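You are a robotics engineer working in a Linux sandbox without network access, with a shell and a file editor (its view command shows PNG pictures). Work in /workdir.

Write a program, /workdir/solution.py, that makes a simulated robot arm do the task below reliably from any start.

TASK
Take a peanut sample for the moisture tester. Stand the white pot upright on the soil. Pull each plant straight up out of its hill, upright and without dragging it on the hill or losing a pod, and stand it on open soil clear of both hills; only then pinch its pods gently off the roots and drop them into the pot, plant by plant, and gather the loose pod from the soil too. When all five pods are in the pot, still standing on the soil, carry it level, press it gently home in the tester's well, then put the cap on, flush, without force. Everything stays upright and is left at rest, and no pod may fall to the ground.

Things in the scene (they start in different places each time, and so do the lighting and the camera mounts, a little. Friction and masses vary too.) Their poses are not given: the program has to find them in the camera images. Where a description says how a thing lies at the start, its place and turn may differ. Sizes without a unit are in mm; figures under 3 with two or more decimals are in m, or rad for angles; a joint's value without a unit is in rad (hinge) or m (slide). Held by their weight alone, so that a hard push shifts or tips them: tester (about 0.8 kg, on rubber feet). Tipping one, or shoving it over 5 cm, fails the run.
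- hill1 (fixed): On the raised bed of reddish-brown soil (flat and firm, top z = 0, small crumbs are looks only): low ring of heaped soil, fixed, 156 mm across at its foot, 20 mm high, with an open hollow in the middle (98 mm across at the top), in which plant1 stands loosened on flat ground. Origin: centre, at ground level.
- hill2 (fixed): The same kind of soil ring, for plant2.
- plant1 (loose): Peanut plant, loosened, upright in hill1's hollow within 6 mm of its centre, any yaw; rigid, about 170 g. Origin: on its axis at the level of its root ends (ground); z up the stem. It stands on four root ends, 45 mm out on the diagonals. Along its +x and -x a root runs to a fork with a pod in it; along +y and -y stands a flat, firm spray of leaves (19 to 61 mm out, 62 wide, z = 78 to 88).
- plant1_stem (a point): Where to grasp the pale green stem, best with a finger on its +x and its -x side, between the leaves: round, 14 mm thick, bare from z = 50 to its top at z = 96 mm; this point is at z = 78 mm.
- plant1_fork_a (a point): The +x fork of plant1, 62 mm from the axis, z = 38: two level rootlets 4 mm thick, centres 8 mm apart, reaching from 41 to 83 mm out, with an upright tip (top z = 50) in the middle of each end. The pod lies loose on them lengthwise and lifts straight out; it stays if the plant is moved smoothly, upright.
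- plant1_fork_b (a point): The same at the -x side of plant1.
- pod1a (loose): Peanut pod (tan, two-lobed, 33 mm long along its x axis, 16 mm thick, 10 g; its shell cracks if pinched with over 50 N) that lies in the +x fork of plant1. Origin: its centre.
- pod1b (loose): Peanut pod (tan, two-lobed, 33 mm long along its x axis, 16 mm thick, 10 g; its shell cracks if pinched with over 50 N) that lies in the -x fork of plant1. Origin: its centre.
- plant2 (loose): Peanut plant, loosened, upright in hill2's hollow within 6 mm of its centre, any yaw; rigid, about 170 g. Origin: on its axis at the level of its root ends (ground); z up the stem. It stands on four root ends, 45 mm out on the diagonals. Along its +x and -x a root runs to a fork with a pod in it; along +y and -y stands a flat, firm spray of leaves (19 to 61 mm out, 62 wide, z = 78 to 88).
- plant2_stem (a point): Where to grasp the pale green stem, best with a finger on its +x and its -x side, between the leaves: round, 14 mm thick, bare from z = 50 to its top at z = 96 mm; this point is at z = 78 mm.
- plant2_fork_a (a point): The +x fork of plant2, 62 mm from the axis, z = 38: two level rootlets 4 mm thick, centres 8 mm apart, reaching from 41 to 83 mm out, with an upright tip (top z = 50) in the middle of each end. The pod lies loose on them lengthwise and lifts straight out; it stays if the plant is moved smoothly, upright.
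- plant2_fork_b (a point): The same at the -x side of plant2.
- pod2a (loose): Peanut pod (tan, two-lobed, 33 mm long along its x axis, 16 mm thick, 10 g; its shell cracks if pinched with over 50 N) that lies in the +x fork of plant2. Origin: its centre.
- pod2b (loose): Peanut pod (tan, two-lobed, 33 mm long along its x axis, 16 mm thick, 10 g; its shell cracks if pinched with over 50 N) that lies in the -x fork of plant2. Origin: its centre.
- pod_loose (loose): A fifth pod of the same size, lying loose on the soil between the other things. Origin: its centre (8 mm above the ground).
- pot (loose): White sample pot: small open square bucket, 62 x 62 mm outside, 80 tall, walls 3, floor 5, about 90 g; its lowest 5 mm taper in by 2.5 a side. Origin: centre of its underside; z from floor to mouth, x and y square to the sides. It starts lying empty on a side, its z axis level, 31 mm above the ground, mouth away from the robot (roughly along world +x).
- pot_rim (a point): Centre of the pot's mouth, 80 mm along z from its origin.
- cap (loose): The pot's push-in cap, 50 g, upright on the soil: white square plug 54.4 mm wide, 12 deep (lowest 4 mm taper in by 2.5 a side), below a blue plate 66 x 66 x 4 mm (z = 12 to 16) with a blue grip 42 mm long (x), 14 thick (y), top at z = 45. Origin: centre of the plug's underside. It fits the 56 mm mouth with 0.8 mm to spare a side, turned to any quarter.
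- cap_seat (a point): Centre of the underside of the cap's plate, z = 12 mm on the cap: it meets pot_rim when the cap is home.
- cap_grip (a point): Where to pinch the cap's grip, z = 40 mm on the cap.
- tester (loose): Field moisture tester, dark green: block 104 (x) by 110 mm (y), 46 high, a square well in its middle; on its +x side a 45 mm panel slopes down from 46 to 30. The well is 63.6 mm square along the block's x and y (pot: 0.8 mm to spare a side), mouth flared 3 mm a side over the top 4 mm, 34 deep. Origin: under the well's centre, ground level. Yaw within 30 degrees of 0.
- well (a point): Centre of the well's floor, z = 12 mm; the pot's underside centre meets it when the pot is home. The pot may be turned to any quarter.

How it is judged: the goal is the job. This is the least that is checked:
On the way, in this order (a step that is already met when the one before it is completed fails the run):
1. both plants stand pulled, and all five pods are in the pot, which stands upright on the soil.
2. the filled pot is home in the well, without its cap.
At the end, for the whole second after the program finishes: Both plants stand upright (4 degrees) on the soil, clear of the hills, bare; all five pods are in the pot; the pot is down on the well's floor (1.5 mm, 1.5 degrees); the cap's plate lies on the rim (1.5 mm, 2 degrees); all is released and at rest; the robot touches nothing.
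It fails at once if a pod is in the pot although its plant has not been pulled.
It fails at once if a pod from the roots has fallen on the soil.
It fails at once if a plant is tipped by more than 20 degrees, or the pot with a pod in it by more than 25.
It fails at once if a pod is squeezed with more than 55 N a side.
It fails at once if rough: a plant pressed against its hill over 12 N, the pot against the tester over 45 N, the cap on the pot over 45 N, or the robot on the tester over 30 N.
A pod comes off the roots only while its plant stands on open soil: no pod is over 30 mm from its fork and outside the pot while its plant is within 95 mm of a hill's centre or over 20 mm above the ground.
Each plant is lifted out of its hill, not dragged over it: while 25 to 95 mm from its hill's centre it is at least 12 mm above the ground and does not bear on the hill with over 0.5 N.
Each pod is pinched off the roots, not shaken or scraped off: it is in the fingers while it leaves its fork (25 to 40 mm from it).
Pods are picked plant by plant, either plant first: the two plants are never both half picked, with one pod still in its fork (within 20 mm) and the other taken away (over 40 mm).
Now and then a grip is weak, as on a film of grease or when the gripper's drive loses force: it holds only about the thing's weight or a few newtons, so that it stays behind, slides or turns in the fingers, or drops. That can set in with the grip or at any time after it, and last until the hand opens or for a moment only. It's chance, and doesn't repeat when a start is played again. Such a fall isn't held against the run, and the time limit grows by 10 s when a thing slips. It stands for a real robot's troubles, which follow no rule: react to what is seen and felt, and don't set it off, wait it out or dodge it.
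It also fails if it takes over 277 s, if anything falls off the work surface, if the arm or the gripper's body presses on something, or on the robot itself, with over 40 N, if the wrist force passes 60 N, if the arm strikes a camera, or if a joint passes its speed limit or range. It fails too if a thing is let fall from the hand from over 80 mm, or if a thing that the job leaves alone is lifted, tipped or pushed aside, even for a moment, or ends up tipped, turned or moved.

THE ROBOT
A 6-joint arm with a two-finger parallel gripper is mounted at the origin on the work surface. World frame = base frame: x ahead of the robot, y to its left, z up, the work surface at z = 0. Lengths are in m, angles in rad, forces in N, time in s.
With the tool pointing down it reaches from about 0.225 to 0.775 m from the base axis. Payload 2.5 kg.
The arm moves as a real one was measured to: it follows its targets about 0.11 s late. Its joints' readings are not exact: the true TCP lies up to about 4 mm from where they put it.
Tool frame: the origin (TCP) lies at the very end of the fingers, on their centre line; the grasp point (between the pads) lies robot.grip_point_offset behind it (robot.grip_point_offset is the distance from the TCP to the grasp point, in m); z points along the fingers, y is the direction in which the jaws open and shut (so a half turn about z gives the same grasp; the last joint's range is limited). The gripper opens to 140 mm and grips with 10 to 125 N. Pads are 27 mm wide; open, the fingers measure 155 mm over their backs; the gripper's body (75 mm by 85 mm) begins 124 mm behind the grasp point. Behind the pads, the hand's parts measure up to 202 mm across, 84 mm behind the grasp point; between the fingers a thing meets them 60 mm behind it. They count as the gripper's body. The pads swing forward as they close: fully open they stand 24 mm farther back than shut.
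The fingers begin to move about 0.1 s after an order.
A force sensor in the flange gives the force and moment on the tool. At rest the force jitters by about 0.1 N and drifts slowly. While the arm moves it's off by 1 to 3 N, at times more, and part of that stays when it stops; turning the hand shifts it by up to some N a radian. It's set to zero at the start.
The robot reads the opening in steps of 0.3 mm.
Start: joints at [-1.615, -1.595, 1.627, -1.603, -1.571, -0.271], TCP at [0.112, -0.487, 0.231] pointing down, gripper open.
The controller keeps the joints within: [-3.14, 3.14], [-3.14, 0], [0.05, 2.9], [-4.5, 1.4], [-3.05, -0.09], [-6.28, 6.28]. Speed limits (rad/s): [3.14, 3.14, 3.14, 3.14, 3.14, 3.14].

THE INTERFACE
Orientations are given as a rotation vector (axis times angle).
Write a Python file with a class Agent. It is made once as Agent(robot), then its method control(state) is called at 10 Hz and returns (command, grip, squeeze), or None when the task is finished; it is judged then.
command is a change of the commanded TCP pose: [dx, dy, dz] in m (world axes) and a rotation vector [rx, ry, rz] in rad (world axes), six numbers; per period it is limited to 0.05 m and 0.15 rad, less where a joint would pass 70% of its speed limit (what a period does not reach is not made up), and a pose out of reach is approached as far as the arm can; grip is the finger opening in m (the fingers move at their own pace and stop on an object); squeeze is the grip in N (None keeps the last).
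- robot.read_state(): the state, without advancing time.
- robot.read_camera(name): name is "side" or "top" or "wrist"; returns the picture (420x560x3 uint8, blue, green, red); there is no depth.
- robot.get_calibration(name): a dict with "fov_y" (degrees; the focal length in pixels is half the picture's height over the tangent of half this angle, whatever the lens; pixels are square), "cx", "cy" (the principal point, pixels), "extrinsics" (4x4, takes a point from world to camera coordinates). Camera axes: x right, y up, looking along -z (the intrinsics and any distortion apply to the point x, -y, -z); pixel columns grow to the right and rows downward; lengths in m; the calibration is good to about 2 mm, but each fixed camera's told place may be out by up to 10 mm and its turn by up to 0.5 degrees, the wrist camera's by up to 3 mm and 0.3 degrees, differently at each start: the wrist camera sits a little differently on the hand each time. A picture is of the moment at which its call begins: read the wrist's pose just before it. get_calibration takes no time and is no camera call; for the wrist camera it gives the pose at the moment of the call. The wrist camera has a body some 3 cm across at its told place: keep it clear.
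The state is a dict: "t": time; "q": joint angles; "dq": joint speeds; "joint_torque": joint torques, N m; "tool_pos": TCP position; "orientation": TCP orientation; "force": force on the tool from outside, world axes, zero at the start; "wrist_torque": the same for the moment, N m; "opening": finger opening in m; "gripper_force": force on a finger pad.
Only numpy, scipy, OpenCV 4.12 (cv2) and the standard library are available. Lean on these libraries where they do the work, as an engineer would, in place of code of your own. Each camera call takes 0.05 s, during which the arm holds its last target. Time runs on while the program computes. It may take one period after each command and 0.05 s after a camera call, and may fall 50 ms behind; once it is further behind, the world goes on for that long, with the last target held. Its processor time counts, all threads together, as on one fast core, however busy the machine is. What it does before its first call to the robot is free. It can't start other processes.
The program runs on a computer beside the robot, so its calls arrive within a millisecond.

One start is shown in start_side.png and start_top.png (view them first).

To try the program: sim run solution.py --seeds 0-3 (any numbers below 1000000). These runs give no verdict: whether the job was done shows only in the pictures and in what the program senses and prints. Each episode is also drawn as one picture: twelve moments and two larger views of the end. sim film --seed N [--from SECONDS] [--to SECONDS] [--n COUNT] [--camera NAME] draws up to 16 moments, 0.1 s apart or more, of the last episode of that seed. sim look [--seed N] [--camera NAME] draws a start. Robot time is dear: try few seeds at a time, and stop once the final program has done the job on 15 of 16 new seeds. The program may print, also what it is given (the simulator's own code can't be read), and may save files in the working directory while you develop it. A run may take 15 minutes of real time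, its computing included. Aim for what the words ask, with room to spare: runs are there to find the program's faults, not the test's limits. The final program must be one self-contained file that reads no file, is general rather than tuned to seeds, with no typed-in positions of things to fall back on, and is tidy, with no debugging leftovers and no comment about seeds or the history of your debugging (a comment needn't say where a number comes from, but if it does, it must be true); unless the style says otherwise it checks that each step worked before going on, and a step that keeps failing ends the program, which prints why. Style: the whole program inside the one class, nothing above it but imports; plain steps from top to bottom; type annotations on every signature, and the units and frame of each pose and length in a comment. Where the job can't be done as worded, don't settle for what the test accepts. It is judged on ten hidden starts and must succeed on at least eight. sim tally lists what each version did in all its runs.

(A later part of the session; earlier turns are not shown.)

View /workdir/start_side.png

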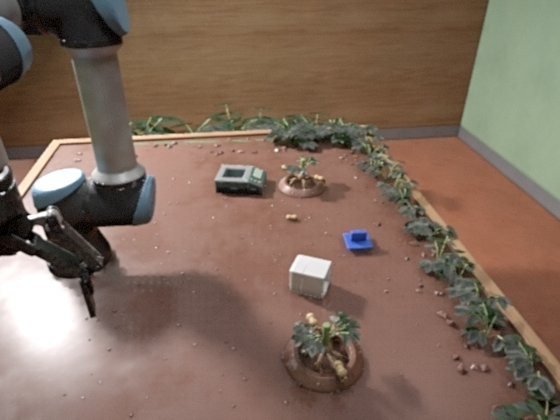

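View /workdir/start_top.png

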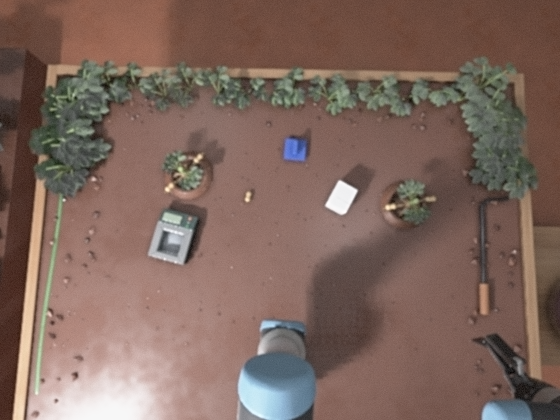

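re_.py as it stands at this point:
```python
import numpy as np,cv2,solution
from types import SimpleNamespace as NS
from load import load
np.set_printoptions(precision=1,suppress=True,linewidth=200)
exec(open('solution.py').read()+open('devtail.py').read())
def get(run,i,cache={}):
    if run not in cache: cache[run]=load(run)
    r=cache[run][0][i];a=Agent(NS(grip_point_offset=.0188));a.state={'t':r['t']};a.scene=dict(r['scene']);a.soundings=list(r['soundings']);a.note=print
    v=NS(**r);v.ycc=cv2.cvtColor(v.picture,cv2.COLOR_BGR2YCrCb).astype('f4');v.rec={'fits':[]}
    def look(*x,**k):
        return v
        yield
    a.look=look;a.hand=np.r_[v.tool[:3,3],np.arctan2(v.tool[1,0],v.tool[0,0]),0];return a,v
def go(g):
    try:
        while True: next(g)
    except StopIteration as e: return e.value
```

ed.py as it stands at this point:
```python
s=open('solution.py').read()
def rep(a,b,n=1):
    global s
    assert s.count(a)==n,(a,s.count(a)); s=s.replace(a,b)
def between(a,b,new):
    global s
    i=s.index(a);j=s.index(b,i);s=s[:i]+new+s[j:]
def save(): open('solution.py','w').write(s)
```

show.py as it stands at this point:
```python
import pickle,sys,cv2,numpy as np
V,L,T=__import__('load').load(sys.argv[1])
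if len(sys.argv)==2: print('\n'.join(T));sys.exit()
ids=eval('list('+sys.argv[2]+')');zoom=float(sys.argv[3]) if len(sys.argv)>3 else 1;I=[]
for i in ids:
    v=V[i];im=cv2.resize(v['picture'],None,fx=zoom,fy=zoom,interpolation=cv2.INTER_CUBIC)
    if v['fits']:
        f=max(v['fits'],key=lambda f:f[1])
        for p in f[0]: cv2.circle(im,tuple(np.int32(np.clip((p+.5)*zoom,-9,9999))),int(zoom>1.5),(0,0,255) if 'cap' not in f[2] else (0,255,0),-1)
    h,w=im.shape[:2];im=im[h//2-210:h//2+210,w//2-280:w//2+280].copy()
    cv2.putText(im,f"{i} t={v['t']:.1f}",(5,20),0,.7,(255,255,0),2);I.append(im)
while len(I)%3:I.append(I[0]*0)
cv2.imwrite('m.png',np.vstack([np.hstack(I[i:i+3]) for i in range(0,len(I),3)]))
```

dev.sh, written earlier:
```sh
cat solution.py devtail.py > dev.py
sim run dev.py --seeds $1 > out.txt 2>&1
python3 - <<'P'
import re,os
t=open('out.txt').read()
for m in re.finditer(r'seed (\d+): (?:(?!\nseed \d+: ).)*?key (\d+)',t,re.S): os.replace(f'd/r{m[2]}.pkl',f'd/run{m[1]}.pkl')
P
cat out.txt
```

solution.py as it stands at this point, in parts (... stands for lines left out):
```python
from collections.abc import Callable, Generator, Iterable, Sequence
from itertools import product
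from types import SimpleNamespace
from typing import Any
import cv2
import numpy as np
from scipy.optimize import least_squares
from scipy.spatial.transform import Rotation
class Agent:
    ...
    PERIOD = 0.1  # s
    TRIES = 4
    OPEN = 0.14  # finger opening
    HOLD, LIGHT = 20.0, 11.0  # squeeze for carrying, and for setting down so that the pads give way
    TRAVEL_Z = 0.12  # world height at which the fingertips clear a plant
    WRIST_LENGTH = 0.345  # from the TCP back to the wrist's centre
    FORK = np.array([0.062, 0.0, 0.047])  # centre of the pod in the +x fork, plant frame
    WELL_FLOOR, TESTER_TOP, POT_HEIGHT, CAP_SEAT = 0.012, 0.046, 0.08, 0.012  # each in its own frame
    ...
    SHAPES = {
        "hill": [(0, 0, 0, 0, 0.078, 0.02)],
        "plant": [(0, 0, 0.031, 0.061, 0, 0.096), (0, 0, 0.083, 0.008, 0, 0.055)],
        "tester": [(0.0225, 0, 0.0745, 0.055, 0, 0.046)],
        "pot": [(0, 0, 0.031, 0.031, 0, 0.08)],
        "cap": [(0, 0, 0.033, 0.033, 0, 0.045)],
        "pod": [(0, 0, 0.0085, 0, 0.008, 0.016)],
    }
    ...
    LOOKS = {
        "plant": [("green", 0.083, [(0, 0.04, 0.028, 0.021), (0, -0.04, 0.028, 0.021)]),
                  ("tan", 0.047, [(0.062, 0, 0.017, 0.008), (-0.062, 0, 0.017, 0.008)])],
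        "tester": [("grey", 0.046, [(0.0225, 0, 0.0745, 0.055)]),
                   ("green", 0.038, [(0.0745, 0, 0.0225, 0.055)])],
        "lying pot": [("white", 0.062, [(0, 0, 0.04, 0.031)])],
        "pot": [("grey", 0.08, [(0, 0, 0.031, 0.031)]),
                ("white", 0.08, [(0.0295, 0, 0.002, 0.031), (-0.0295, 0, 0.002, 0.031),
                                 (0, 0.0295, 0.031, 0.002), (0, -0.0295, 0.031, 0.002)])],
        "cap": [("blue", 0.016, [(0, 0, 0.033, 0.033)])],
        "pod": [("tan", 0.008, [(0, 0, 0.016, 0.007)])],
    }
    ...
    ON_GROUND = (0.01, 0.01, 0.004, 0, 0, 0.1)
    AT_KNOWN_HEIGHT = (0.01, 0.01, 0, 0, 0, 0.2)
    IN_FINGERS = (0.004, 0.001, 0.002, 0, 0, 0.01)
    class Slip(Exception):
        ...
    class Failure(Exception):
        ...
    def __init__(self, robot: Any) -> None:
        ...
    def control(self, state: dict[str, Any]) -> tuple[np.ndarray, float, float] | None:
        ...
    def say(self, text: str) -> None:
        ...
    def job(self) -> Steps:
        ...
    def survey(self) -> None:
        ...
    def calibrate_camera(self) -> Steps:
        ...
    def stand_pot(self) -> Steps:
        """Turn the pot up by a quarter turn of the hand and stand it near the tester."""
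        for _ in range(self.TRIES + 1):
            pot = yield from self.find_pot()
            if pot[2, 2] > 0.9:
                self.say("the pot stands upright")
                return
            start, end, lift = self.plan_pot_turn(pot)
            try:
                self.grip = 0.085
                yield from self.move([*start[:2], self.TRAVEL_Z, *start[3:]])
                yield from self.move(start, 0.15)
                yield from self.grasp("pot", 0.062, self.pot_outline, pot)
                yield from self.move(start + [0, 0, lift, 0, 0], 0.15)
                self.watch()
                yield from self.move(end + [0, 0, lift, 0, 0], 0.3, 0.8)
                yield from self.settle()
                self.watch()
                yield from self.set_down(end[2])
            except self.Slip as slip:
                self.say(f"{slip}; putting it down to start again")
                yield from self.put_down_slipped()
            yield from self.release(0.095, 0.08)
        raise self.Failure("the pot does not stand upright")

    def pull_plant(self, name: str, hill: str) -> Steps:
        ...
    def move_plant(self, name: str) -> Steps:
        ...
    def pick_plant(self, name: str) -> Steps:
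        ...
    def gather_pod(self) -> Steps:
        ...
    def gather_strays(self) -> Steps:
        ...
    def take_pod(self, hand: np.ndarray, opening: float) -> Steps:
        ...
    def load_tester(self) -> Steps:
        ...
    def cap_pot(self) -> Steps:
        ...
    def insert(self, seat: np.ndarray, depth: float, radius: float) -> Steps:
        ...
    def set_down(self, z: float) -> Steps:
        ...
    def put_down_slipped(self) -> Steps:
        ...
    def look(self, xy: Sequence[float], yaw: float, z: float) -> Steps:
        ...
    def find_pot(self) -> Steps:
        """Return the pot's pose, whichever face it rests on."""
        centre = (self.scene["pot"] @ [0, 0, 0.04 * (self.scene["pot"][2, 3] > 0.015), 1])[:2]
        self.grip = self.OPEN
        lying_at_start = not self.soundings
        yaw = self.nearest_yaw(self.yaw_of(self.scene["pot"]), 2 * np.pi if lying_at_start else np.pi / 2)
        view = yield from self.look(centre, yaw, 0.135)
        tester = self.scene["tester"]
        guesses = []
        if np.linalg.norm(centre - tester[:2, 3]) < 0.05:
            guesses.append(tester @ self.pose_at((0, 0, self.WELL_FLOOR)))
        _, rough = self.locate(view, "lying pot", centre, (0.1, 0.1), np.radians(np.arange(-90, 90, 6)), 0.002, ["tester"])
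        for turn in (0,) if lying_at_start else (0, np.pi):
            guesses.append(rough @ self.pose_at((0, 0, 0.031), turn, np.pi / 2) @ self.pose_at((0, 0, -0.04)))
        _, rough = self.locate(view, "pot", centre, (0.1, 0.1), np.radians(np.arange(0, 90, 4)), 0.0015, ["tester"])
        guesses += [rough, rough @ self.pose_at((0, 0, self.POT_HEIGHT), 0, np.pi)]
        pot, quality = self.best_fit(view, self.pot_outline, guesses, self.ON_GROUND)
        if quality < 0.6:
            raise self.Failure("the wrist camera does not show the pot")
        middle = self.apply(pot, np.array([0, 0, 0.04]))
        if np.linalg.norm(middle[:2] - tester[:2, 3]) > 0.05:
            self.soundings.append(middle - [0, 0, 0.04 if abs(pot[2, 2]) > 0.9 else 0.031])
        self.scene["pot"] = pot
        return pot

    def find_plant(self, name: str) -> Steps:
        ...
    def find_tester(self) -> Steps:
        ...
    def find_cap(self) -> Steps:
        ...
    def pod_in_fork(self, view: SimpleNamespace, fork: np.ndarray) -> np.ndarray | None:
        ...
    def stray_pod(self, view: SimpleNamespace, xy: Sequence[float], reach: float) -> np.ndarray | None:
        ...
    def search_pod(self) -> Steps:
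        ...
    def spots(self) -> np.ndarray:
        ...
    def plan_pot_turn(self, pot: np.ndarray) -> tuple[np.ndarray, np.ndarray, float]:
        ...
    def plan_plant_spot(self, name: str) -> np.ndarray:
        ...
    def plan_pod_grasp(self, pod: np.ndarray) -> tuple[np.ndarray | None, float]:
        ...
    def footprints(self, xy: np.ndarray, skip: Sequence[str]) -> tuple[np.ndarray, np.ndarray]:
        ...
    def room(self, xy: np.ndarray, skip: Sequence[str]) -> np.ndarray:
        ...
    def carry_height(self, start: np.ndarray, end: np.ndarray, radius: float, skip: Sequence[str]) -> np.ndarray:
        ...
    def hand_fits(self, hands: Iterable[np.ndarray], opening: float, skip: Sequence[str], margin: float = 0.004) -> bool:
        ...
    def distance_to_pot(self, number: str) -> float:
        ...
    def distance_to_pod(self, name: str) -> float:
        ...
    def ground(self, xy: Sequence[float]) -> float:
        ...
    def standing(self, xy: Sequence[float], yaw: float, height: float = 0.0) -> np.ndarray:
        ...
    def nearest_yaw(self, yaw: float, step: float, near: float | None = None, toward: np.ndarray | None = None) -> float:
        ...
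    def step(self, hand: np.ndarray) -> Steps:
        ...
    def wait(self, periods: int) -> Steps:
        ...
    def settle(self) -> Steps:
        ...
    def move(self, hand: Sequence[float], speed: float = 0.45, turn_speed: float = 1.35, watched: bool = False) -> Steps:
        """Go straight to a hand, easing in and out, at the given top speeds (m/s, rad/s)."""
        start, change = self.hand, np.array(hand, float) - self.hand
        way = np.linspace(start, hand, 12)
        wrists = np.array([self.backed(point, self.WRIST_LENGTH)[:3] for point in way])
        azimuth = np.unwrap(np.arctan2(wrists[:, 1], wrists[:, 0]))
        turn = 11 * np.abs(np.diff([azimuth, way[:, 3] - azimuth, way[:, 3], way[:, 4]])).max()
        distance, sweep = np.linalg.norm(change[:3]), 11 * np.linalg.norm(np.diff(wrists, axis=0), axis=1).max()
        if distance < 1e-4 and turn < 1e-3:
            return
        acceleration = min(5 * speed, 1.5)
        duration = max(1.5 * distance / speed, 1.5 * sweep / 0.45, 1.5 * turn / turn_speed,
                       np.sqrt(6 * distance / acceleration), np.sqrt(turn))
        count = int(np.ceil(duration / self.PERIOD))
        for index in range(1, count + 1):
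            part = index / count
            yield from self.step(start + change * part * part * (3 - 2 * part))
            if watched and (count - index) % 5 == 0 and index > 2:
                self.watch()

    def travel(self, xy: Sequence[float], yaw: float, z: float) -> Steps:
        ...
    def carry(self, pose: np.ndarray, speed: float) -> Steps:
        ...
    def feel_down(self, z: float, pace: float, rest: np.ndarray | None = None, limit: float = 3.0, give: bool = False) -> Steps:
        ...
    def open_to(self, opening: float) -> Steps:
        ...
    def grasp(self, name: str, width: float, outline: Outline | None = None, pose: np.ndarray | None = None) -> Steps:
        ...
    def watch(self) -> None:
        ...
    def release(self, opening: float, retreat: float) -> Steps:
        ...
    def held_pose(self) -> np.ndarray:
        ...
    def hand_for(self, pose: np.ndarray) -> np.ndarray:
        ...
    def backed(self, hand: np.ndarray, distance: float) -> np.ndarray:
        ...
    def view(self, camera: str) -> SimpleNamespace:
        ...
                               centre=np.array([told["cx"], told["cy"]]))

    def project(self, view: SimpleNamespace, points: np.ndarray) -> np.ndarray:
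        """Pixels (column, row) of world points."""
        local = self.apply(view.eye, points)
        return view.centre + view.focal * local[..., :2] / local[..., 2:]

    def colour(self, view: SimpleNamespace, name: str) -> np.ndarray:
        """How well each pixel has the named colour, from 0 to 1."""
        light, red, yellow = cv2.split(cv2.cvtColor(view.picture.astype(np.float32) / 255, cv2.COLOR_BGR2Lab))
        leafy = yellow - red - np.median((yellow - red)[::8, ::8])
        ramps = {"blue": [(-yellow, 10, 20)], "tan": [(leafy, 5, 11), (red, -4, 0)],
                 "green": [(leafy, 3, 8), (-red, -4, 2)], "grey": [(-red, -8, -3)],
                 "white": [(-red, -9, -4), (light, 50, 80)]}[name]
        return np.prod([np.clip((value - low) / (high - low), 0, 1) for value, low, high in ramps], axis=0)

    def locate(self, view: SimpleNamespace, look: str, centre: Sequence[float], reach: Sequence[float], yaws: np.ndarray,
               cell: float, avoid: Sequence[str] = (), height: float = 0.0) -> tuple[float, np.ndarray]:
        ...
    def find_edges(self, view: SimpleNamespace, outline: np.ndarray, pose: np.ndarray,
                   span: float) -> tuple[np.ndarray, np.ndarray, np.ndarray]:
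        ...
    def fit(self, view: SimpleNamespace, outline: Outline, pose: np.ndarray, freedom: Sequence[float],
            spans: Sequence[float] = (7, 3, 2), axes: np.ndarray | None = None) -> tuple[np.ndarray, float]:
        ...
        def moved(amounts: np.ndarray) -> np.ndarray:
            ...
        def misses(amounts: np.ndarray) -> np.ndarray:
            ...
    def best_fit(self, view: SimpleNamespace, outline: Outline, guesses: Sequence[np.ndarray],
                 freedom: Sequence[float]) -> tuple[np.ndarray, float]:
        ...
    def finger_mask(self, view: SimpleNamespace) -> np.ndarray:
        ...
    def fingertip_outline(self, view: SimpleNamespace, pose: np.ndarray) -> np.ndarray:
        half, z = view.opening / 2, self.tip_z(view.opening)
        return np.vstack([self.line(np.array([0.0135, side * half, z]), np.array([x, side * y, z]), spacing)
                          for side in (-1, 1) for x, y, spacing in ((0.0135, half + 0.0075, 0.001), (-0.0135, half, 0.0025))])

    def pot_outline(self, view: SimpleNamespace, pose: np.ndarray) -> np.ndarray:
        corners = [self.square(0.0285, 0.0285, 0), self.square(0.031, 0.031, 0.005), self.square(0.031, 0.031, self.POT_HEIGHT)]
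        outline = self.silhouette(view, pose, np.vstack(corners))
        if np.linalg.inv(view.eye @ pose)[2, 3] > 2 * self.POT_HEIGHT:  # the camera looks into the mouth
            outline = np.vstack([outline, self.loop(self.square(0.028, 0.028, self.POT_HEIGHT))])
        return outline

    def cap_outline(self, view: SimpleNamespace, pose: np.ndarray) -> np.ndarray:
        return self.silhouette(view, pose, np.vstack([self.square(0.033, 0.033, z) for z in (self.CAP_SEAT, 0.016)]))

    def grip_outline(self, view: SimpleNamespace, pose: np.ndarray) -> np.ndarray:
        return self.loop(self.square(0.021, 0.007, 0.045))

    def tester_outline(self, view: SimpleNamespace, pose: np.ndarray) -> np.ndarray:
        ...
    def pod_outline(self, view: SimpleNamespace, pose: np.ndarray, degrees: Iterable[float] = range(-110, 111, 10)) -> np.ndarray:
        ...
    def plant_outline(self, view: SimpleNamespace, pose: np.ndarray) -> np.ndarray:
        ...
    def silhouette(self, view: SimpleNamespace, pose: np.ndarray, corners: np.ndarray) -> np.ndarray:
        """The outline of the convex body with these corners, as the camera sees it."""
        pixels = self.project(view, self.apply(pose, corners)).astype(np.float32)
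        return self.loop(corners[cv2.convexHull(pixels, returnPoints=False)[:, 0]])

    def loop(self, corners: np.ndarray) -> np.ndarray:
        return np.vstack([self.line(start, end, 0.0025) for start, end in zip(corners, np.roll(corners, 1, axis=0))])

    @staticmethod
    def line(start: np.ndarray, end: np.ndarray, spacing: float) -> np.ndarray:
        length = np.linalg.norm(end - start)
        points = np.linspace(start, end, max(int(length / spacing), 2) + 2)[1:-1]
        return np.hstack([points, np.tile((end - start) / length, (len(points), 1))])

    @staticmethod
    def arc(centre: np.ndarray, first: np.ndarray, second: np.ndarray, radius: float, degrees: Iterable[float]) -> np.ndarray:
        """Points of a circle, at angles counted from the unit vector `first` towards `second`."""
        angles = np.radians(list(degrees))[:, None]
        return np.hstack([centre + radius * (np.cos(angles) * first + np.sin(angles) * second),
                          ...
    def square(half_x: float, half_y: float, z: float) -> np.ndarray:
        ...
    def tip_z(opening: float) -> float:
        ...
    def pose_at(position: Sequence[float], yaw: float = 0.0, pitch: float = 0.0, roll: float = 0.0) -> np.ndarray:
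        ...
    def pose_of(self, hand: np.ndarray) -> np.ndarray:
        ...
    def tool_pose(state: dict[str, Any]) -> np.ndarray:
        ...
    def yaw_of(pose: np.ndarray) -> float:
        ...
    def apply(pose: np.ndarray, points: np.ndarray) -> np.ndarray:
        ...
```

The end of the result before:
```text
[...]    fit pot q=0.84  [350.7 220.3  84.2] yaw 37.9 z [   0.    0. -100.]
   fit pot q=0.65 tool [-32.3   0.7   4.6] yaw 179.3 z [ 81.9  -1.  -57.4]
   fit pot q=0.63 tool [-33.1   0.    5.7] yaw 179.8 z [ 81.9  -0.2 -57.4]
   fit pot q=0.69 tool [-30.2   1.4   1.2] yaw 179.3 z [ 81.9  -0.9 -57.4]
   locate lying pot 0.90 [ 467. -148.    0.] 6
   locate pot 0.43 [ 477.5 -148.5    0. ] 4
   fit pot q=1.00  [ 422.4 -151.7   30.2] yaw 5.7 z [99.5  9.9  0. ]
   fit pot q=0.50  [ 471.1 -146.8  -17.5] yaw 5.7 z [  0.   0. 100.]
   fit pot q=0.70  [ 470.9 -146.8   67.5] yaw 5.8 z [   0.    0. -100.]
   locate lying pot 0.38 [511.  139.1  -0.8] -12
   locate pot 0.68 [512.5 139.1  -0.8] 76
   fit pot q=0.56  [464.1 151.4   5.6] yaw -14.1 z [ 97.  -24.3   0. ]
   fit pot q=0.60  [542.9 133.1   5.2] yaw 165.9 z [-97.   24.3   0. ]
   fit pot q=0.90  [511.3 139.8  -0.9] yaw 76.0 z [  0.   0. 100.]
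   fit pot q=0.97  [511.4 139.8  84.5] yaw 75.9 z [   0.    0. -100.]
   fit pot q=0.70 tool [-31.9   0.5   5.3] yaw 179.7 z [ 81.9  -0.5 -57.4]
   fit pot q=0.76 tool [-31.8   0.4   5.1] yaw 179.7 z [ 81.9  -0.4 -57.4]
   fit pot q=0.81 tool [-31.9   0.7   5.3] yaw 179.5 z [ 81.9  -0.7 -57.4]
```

```bash
cd /workdir; python3 -c "
from re_ import *
I=[]
for k,i in (0,8),(1,8),(0,5),(0,7),(1,5),(1,7):
    a,v=get(k,i);a.note=lambda x:0
    if i==8: go(a.find_pot());f=v.rec['fits'][2]
    else: a.fit(v,a.pot_outline,v.tool@np.linalg.inv(get(k,5)[1].tool)@get(k,5)[1].fits[0][4],a.IN_FINGERS,(5,2),v.tool);f=v.rec['fits'][0]
    im=cv2.resize(v.picture,None,fx=4,fy=4,interpolation=cv2.INTER_CUBIC)
    for p in f[0]: cv2.circle(im,tuple(np.int32((p+.5)*4)),1,(0,0,255),-1)
    I.append(cv2.getRectSubPix(im,(620,740),tuple(map(int,(f[0].min(0)+f[0].max(0))*2))))
cv2.imwrite('m.png',np.vstack([np.hstack(I[:3]),np.hstack(I[3:])]))
"
```

View /workdir/m.png

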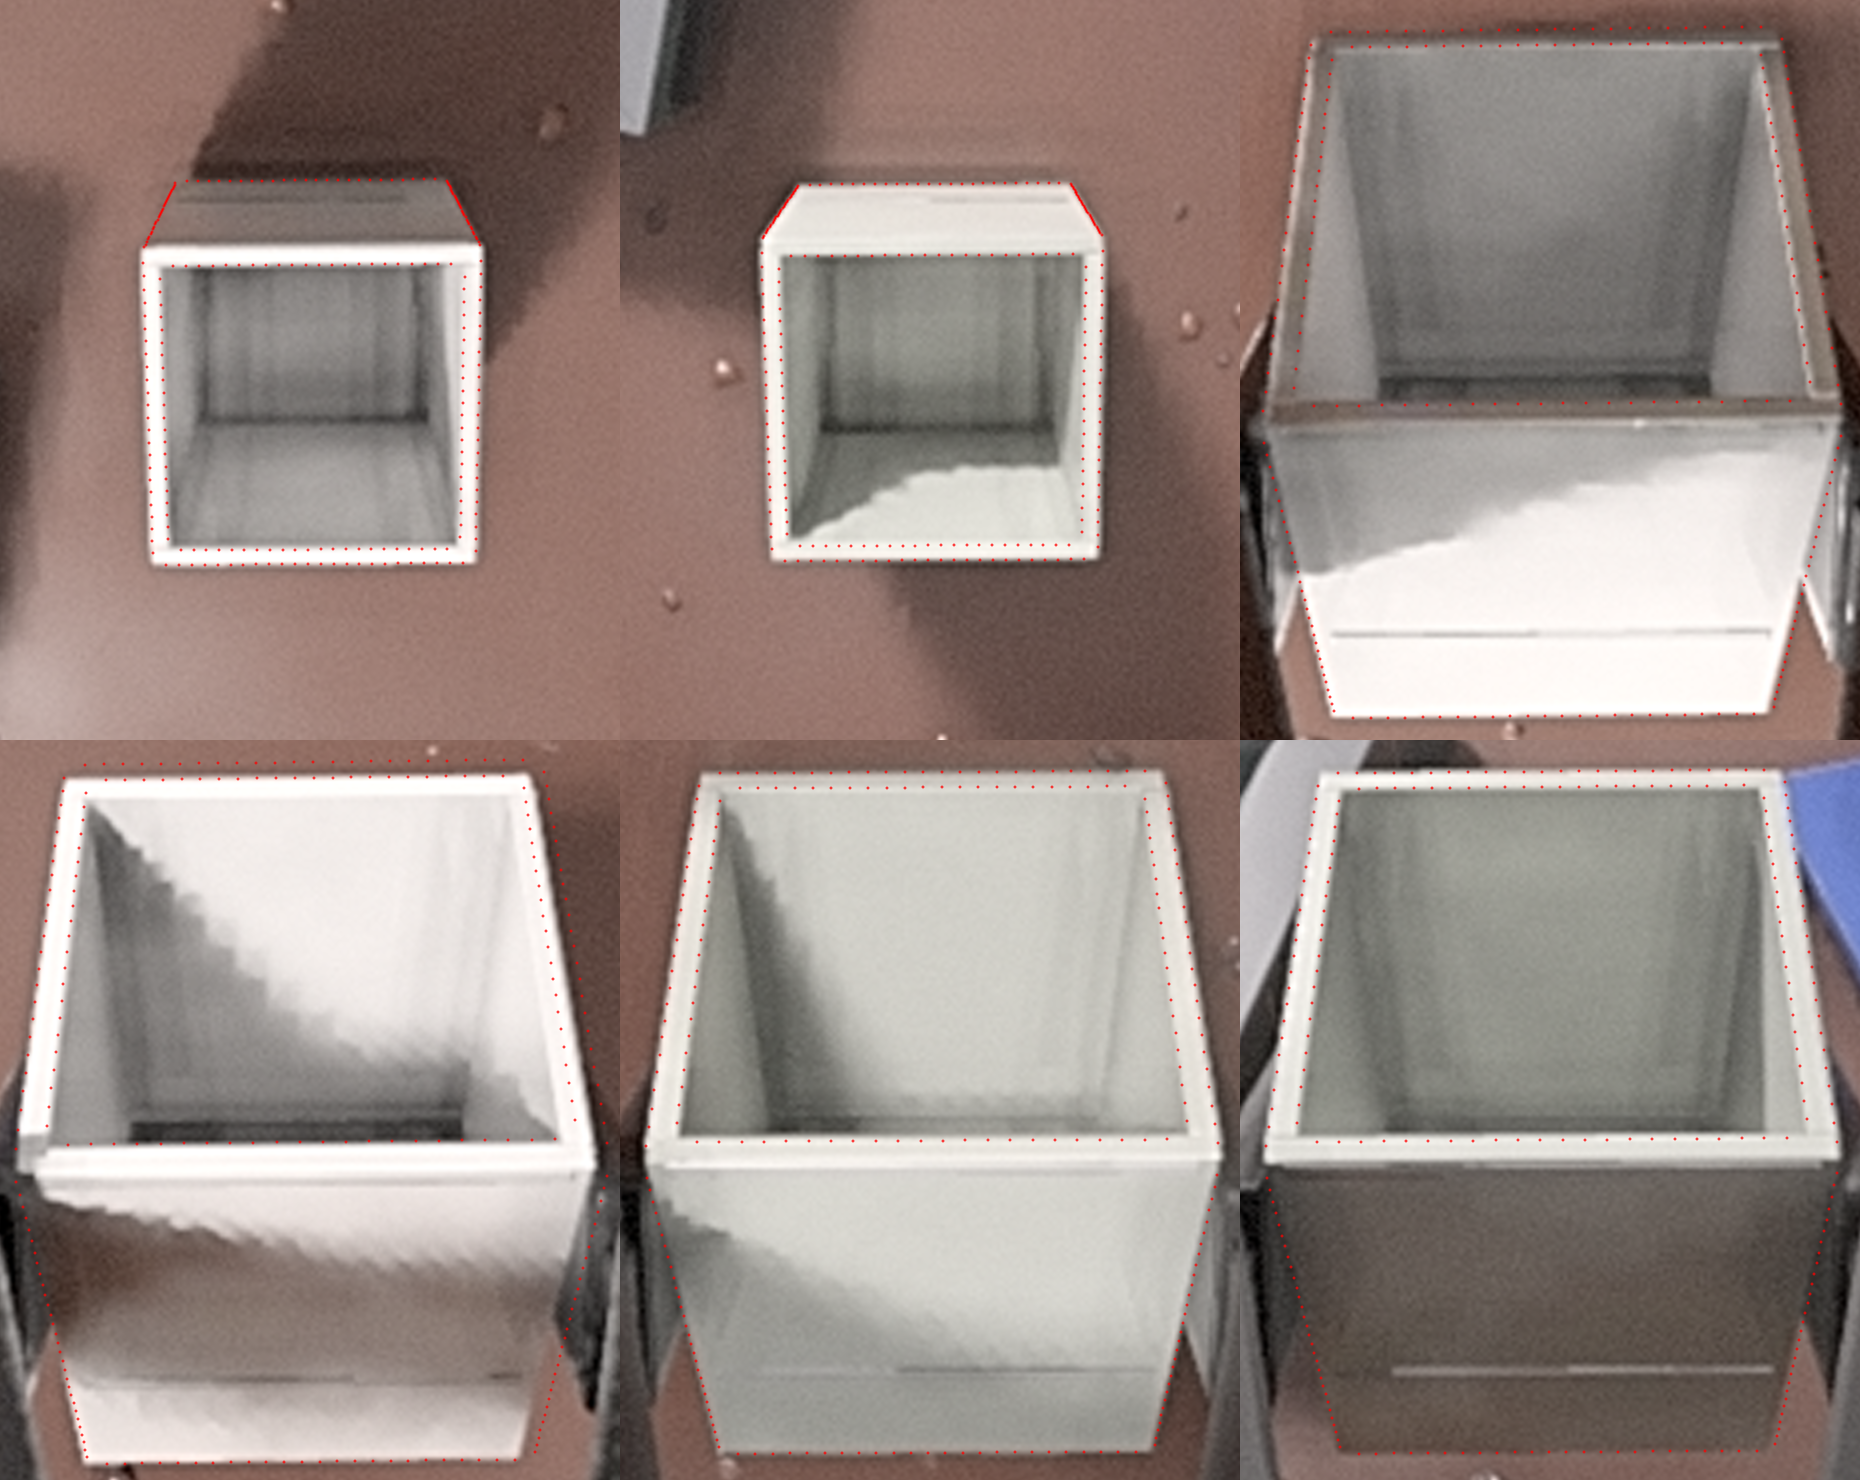

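```bash
cd /workdir; python3 - <<'E'
from ed import *
between("        outline = self.silhouette(view, pose, np.vstack(corners))","\n    def cap_outline","        return self.silhouette(view, pose, np.vstack(corners))\n")
rep("""        return self.loop(corners[cv2.convexHull(pixels, returnPoints=False)[:, 0]])
""","""        hull = cv2.convexHull(pixels, returnPoints=False)[:, 0]
        return np.vstack([self.line(corners[start], corners[end], max(int(np.linalg.norm(pixels[end] - pixels[start]) / 3), 2))
                          for start, end in zip(hull, np.roll(hull, 1))])
""")
rep("self.line(start, end, 0.0025) for","self.line(start, end, 24) for")
rep("""spacing: float) -> np.ndarray:
        length = np.linalg.norm(end - start)
        points = np.linspace(start, end, max(int(length / spacing), 2) + 2)[1:-1]
        return np.hstack([points, np.tile((end - start) / length, (len(points), 1))])
""","""count: int) -> np.ndarray:
        direction = (end - start) / np.linalg.norm(end - start)
        return np.hstack([np.linspace(start, end, count + 2)[1:-1], np.tile(direction, (count, 1))])
""")
rep("""np.array([x, side * y, z]), spacing)
                          for side in (-1, 1) for x, y, spacing in ((0.0135, half + 0.0075, 0.001), (-0.0135, half, 0.0025))])""","""np.array([x, side * y, z]), 8)
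                          for side in (-1, 1) for x, y in ((0.0135, half + 0.0075), (-0.0135, half))])""")
rep("        guesses += [rough, rough @ self.pose_at((0, 0, self.POT_HEIGHT), 0, np.pi)]\n","        guesses.append(rough)\n")
rep("""        middle = self.apply(pot, np.array([0, 0, 0.04]))
        if np.linalg.norm(middle[:2] - tester""","""        if pot[2, 2] > 0.9:
            inside = self.brightness(view, self.apply(pot, self.loop(self.square(0.02, 0.02, self.POT_HEIGHT))[:, :3]))
            rim = self.brightness(view, self.apply(pot, self.loop(self.square(0.0295, 0.0295, self.POT_HEIGHT))[:, :3]))
            if np.percentile(inside, 20) > 0.93 * np.percentile(rim, 20):  # no hollow: it stands on its mouth
                pot = pot @ self.pose_at((0, 0, self.POT_HEIGHT), 0, np.pi)
                pot, _ = self.fit(view, self.pot_outline, pot, self.ON_GROUND)
        middle = self.apply(pot, np.array([0, 0, 0.04]))
        if np.linalg.norm(middle[:2] - tester""")
rep("""    def colour(self""","""    def brightness(self, view: SimpleNamespace, points: np.ndarray) -> np.ndarray:
        \"\"\"The picture's brightness (0 to 255) at world points.\"\"\"
        return cv2.remap(view.ycc, self.project(view, points)[None].astype(np.float32), None, cv2.INTER_LINEAR)[0, :, 0]

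    def colour(self""")
rep("way[:, 3], way[:, 4]]","way[:, 3], 1.4 * way[:, 4]]")
rep("0.3, 0.8)","0.3, 1.1)")
save()
E
python3 -c "
from re_ import *
for k in 0,1:
  for i in 4,8:
    a,v=get(k,i);a.soundings=a.soundings or [np.zeros(3)];print(go(a.find_pot())[:3,2])
  for i in 5,6,7:
    a,v=get(k,i);p=v.tool@np.linalg.inv(get(k,5)[1].tool)@get(k,5)[1].fits[0][4];a.fit(v,a.pot_outline,p,a.IN_FINGERS,(5,2),v.tool)
"; time sh dev.sh 0-1; python3 show.py 0 | tail -n +24
```

```text
   locate lying pot 0.96 [ 475. -151.    0.] 6
   locate pot 0.43 [ 476.  -151.5    0. ] -0
   fit pot q=0.97  [ 433.7 -155.4   29.1] yaw 5.7 z [99.5 10.   0. ]
   fit pot q=0.74  [ 514.5 -147.3   29.5] yaw -174.3 z [-99.5 -10.    0. ]
   fit pot q=0.65  [ 474.8 -149.3    2.4] yaw 5.5 z [  0.   0. 100.]
[1.  0.1 0. ]
   locate lying pot 0.24 [341.4 228.8  -1.6] 54
   locate pot 0.75 [351.4 219.8  -1.6] 36
   fit pot q=0.72  [302.3 213.6  -8.2] yaw 38.0 z [78.8 61.6  0. ]
   fit pot q=0.68  [365.5 263.   -8.2] yaw -142.1 z [-78.9 -61.5   0. ]
   fit pot q=0.94  [350.8 220.2  -0.4] yaw 37.9 z [  0.   0. 100.]
[0. 0. 1.]
   fit pot q=0.78 tool [-34.7  -0.4   8.4] yaw 179.5 z [ 81.9  -0.8 -57.4]
   fit pot q=0.71 tool [-35.9  -1.1  10.1] yaw 179.7 z [ 81.9  -0.4 -57.4]
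   fit pot q=1.00 tool [-32.5   0.6   4.8] yaw 179.4 z [ 81.9  -0.9 -57.4]
   locate lying pot 0.90 [ 467. -148.    0.] 6
   locate pot 0.43 [ 477.5 -148.5    0. ] 4
   fit pot q=1.00  [ 422.5 -151.7   30.3] yaw 5.7 z [99.5  9.9  0. ]
   fit pot q=0.82  [ 502.8 -143.7   29.9] yaw -174.3 z [-99.5  -9.9   0. ]
   fit pot q=0.70  [ 470.1 -146.9  -18. ] yaw 5.7 z [  0.   0. 100.]
[1.  0.1 0. ]
   locate lying pot 0.38 [511.  139.1  -0.8] -12
   locate pot 0.68 [512.5 139.1  -0.8] 76
   fit pot q=0.68  [467.3 150.9  13.8] yaw -13.8 z [ 97.1 -23.8   0. ]
   fit pot q=0.65  [542.8 133.3   5.6] yaw 166.2 z [-97.1  23.9   0. ]
   fit pot q=1.00  [511.5 139.6  -0.1] yaw 75.9 z [  0.   0. 100.]
[0. 0. 1.]
   fit pot q=0.97 tool [-31.9   0.4   4.9] yaw 179.7 z [ 81.9  -0.4 -57.4]
   fit pot q=1.00 tool [-31.7   0.5   4.6] yaw 179.6 z [ 81.9  -0.5 -57.4]
   fit pot q=0.98 tool [-31.6   0.5   4.7] yaw 179.7 z [ 81.9  -0.5 -57.4]
seed 0: stopped at 51.27 s: the force at the wrist passed 60 N (51.27 s, 1.98 s of it while the program computed)
  peaks (forces smoothed over 0.04 s; joint_speed as a share of its limit): {'wrist_N': 60.07, 'joint_speed': 0.38}
  printed:
    key 11552123
       7.2 s  the pot has slipped in the fingers; putting it down to start again
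      20.0 s  the pot has slipped in the fingers; putting it down to start again
      26.0 s  the pot stands upright
      33.9 s  pod 1 is in the pot
      40.2 s  the plant1 has slipped in the fingers; lowering it to grip it anew
      47.3 s  the plant1 has slipped in the fingers; lowering it to grip it anew
      50.3 s  the plant1 has slipped in the fingers; lowering it to grip it anew
seed 1: ran (117.58 s, 1.83 s of it while the program computed)
  peaks (forces smoothed over 0.04 s; joint_speed as a share of its limit): {'wrist_N': 8.11, 'joint_speed': 0.52}
  printed:
    key 11706771
      15.9 s  the pot stands upright
      20.5 s  the pod has left the fingers
      34.2 s  plant2 stands on open soil
      42.1 s  pod 1 is in the pot
      49.6 s  pod 2 is in the pot
      55.1 s  the plant1 has slipped in the fingers; lowering it to grip it anew
      67.6 s  plant1 stands on open soil
      75.2 s  pod 3 is in the pot
      81.7 s  pod 4 is in the pot
      90.7 s  pod 5 is in the pot
     103.9 s  the pot is home in the well
     115.9 s  the cap is on
     116.3 s  done: five pods in the capped pot, home in the tester
    views 65 cam 45 real 472
seed 0 drawn, picture: /workdir/pics/film_50_0.png
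seed 1 drawn, picture: /workdir/pics/film_50_1.png
2 run
   7.2 ## the pot has slipped in the fingers; putting it down to start again
   7.9    feel to 14.6 at 61.4 True maxF [ 1.3  3.  19.9]
  10.7 view 7
  10.7    locate lying pot 0.94 [ 474.6 -150.4   -2. ] 6
  10.7    locate pot 0.44 [ 475.6 -152.9   -2. ] 8
  10.7    fit pot q=0.96  [ 433.5 -155.3   29.1] yaw 5.9 z [99.5 10.3  0. ]
  10.7    fit pot q=0.78  [ 513.1 -146.8   26.7] yaw -173.7 z [-99.4 -10.9   0. ]
  10.7    fit pot q=0.84  [ 466.3 -151.9  -18.7] yaw 6.0 z [  0.   0. 100.]
  13.9 view 8
  13.9    fit pot q=0.81 tool [-34.6  -0.7   8.2] yaw 179.6 z [ 81.9  -0.6 -57.4]
  13.9    grasp pot 61.7 F 20.4
  14.7 view 9
  14.7    fit pot q=1.00 tool [-35.7  -1.   10. ] yaw 179.6 z [ 81.9  -0.6 -57.4]
  20.0 view 10
  20.0    fit pot q=1.00 tool [-32.3   0.5   4.4] yaw 179.5 z [ 81.9  -0.7 -57.4]
  20.0 ## the pot has slipped in the fingers; putting it down to start again
  22.2    feel to 14.7 at 27.5 True maxF [ 5.3  1.5 22.7]
  26.0 view 11
  26.0    locate lying pot 0.25 [347.5 223.9  -1.9] -60
  26.0    locate pot 0.76 [350.5 219.9  -1.9] 36
  26.0    fit pot q=0.38  [324.2 264.2   8.6] yaw -58.6 z [ 52.1 -85.3   0. ]
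  26.0    fit pot q=0.60  [370.1 194.5  12.4] yaw 126.9 z [-60.1  80.    0. ]
  26.0    fit pot q=0.97  [350.5 220.4  -0.6] yaw 37.7 z [  0.   0. 100.]
  26.0 ## the pot stands upright
  27.6 view 12
  27.6    locate pod 0.89 [458.   13.5  -1.6] 72
  27.6    fit pod q=0.87  [458.4  13.7   6.4] yaw 74.9 z [  0.   0. 100.]
  30.0    feel to 1.9 at 1.9 False maxF [0.5 1.1 0.6]
  30.4    grasp pod 13.6 F 20.1
  33.9 ## pod 1 is in the pot
  36.3 view 13
  36.3    locate plant 0.66 [ 541.  -367.    -1.8] 40
  36.3    fit plant q=0.63  [ 541.4 -365.4   -1.8] yaw 39.9 z [  0.   0. 100.]
  38.1 view 14
  38.1    fit plant q=0.64 tool [-1.6  1.2 65.6] yaw 90.5 z [  -0.    0. -100.]
  38.1    grasp plant1 12.9 F 21.4
  38.6 view 15
  38.6    fit plant q=0.61 tool [-1.8  0.8 66.2] yaw 90.4 z [  -0.    0. -100.]
  39.1 view 16
  39.1    fit plant q=0.59 tool [-1.7  1.3 65.8] yaw 90.4 z [  -0.    0. -100.]
  39.7 view 17
  39.7    fit plant q=0.48 tool [-1.   1.2 63.8] yaw 90.3 z [  -0.    0. -100.]
  40.2 view 18
  40.2    fit plant q=0.55 tool [-0.3 -0.3 60.7] yaw 90.1 z [  -0.    0. -100.]
  40.2 ## the plant1 has slipped in the fingers; lowering it to grip it anew
  43.1 view 19
  43.1    locate plant 0.70 [ 541.  -363.9   -1.8] 84
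  43.1    fit plant q=0.56  [ 541.4 -363.8   -1.8] yaw 84.3 z [  0.   0. 100.]
  44.9 view 20
  44.9    fit plant q=0.69 tool [-0.9 -0.7 62.5] yaw 90.2 z [  -0.    0. -100.]
  44.9    grasp plant1 12.9 F 21.4
  45.2 view 21
  45.2    fit plant q=0.53 tool [-1.5 -0.5 64.3] yaw 90.3 z [  -0.    0. -100.]
  45.8 view 22
  45.8    fit plant q=0.64 tool [-3.8  0.4 70.7] yaw 90.4 z [  -0.    0. -100.]
  46.4 view 23
  46.4    fit plant q=0.73 tool [-3.3  0.4 69.4] yaw 90.2 z [  -0.    0. -100.]
  46.8 view 24
  46.8    fit plant q=0.60 tool [-3.3  0.6 69.4] yaw 90.3 z [  -0.    0. -100.]
  47.3 view 25
  47.3    fit plant q=0.65 tool [-2.9  0.9 68.2] yaw 90.2 z [  -0.    0. -100.]
  47.3 ## the plant1 has slipped in the fingers; lowering it to grip it anew
  48.9 view 26
  48.9    fit plant q=0.43 tool [-0.   2.4 58.1] yaw 90.2 z [   0.    0. -100.]
  48.9    grasp plant1 15.6 F 18.2
  49.4 view 27
  49.4    fit plant q=0.40 tool [-0.8  2.5 58.6] yaw 90.0 z [   0.    0. -100.]
  50.3 view 28
  50.3    fit plant q=0.40 tool [ 2.7  3.3 48.3] yaw 89.9 z [   0.    0. -100.]
  50.3 ## the plant1 has slipped in the fingers; lowering it to grip it anew

real	8m5.537s
user	0m0.184s
sys	0m0.099s
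```

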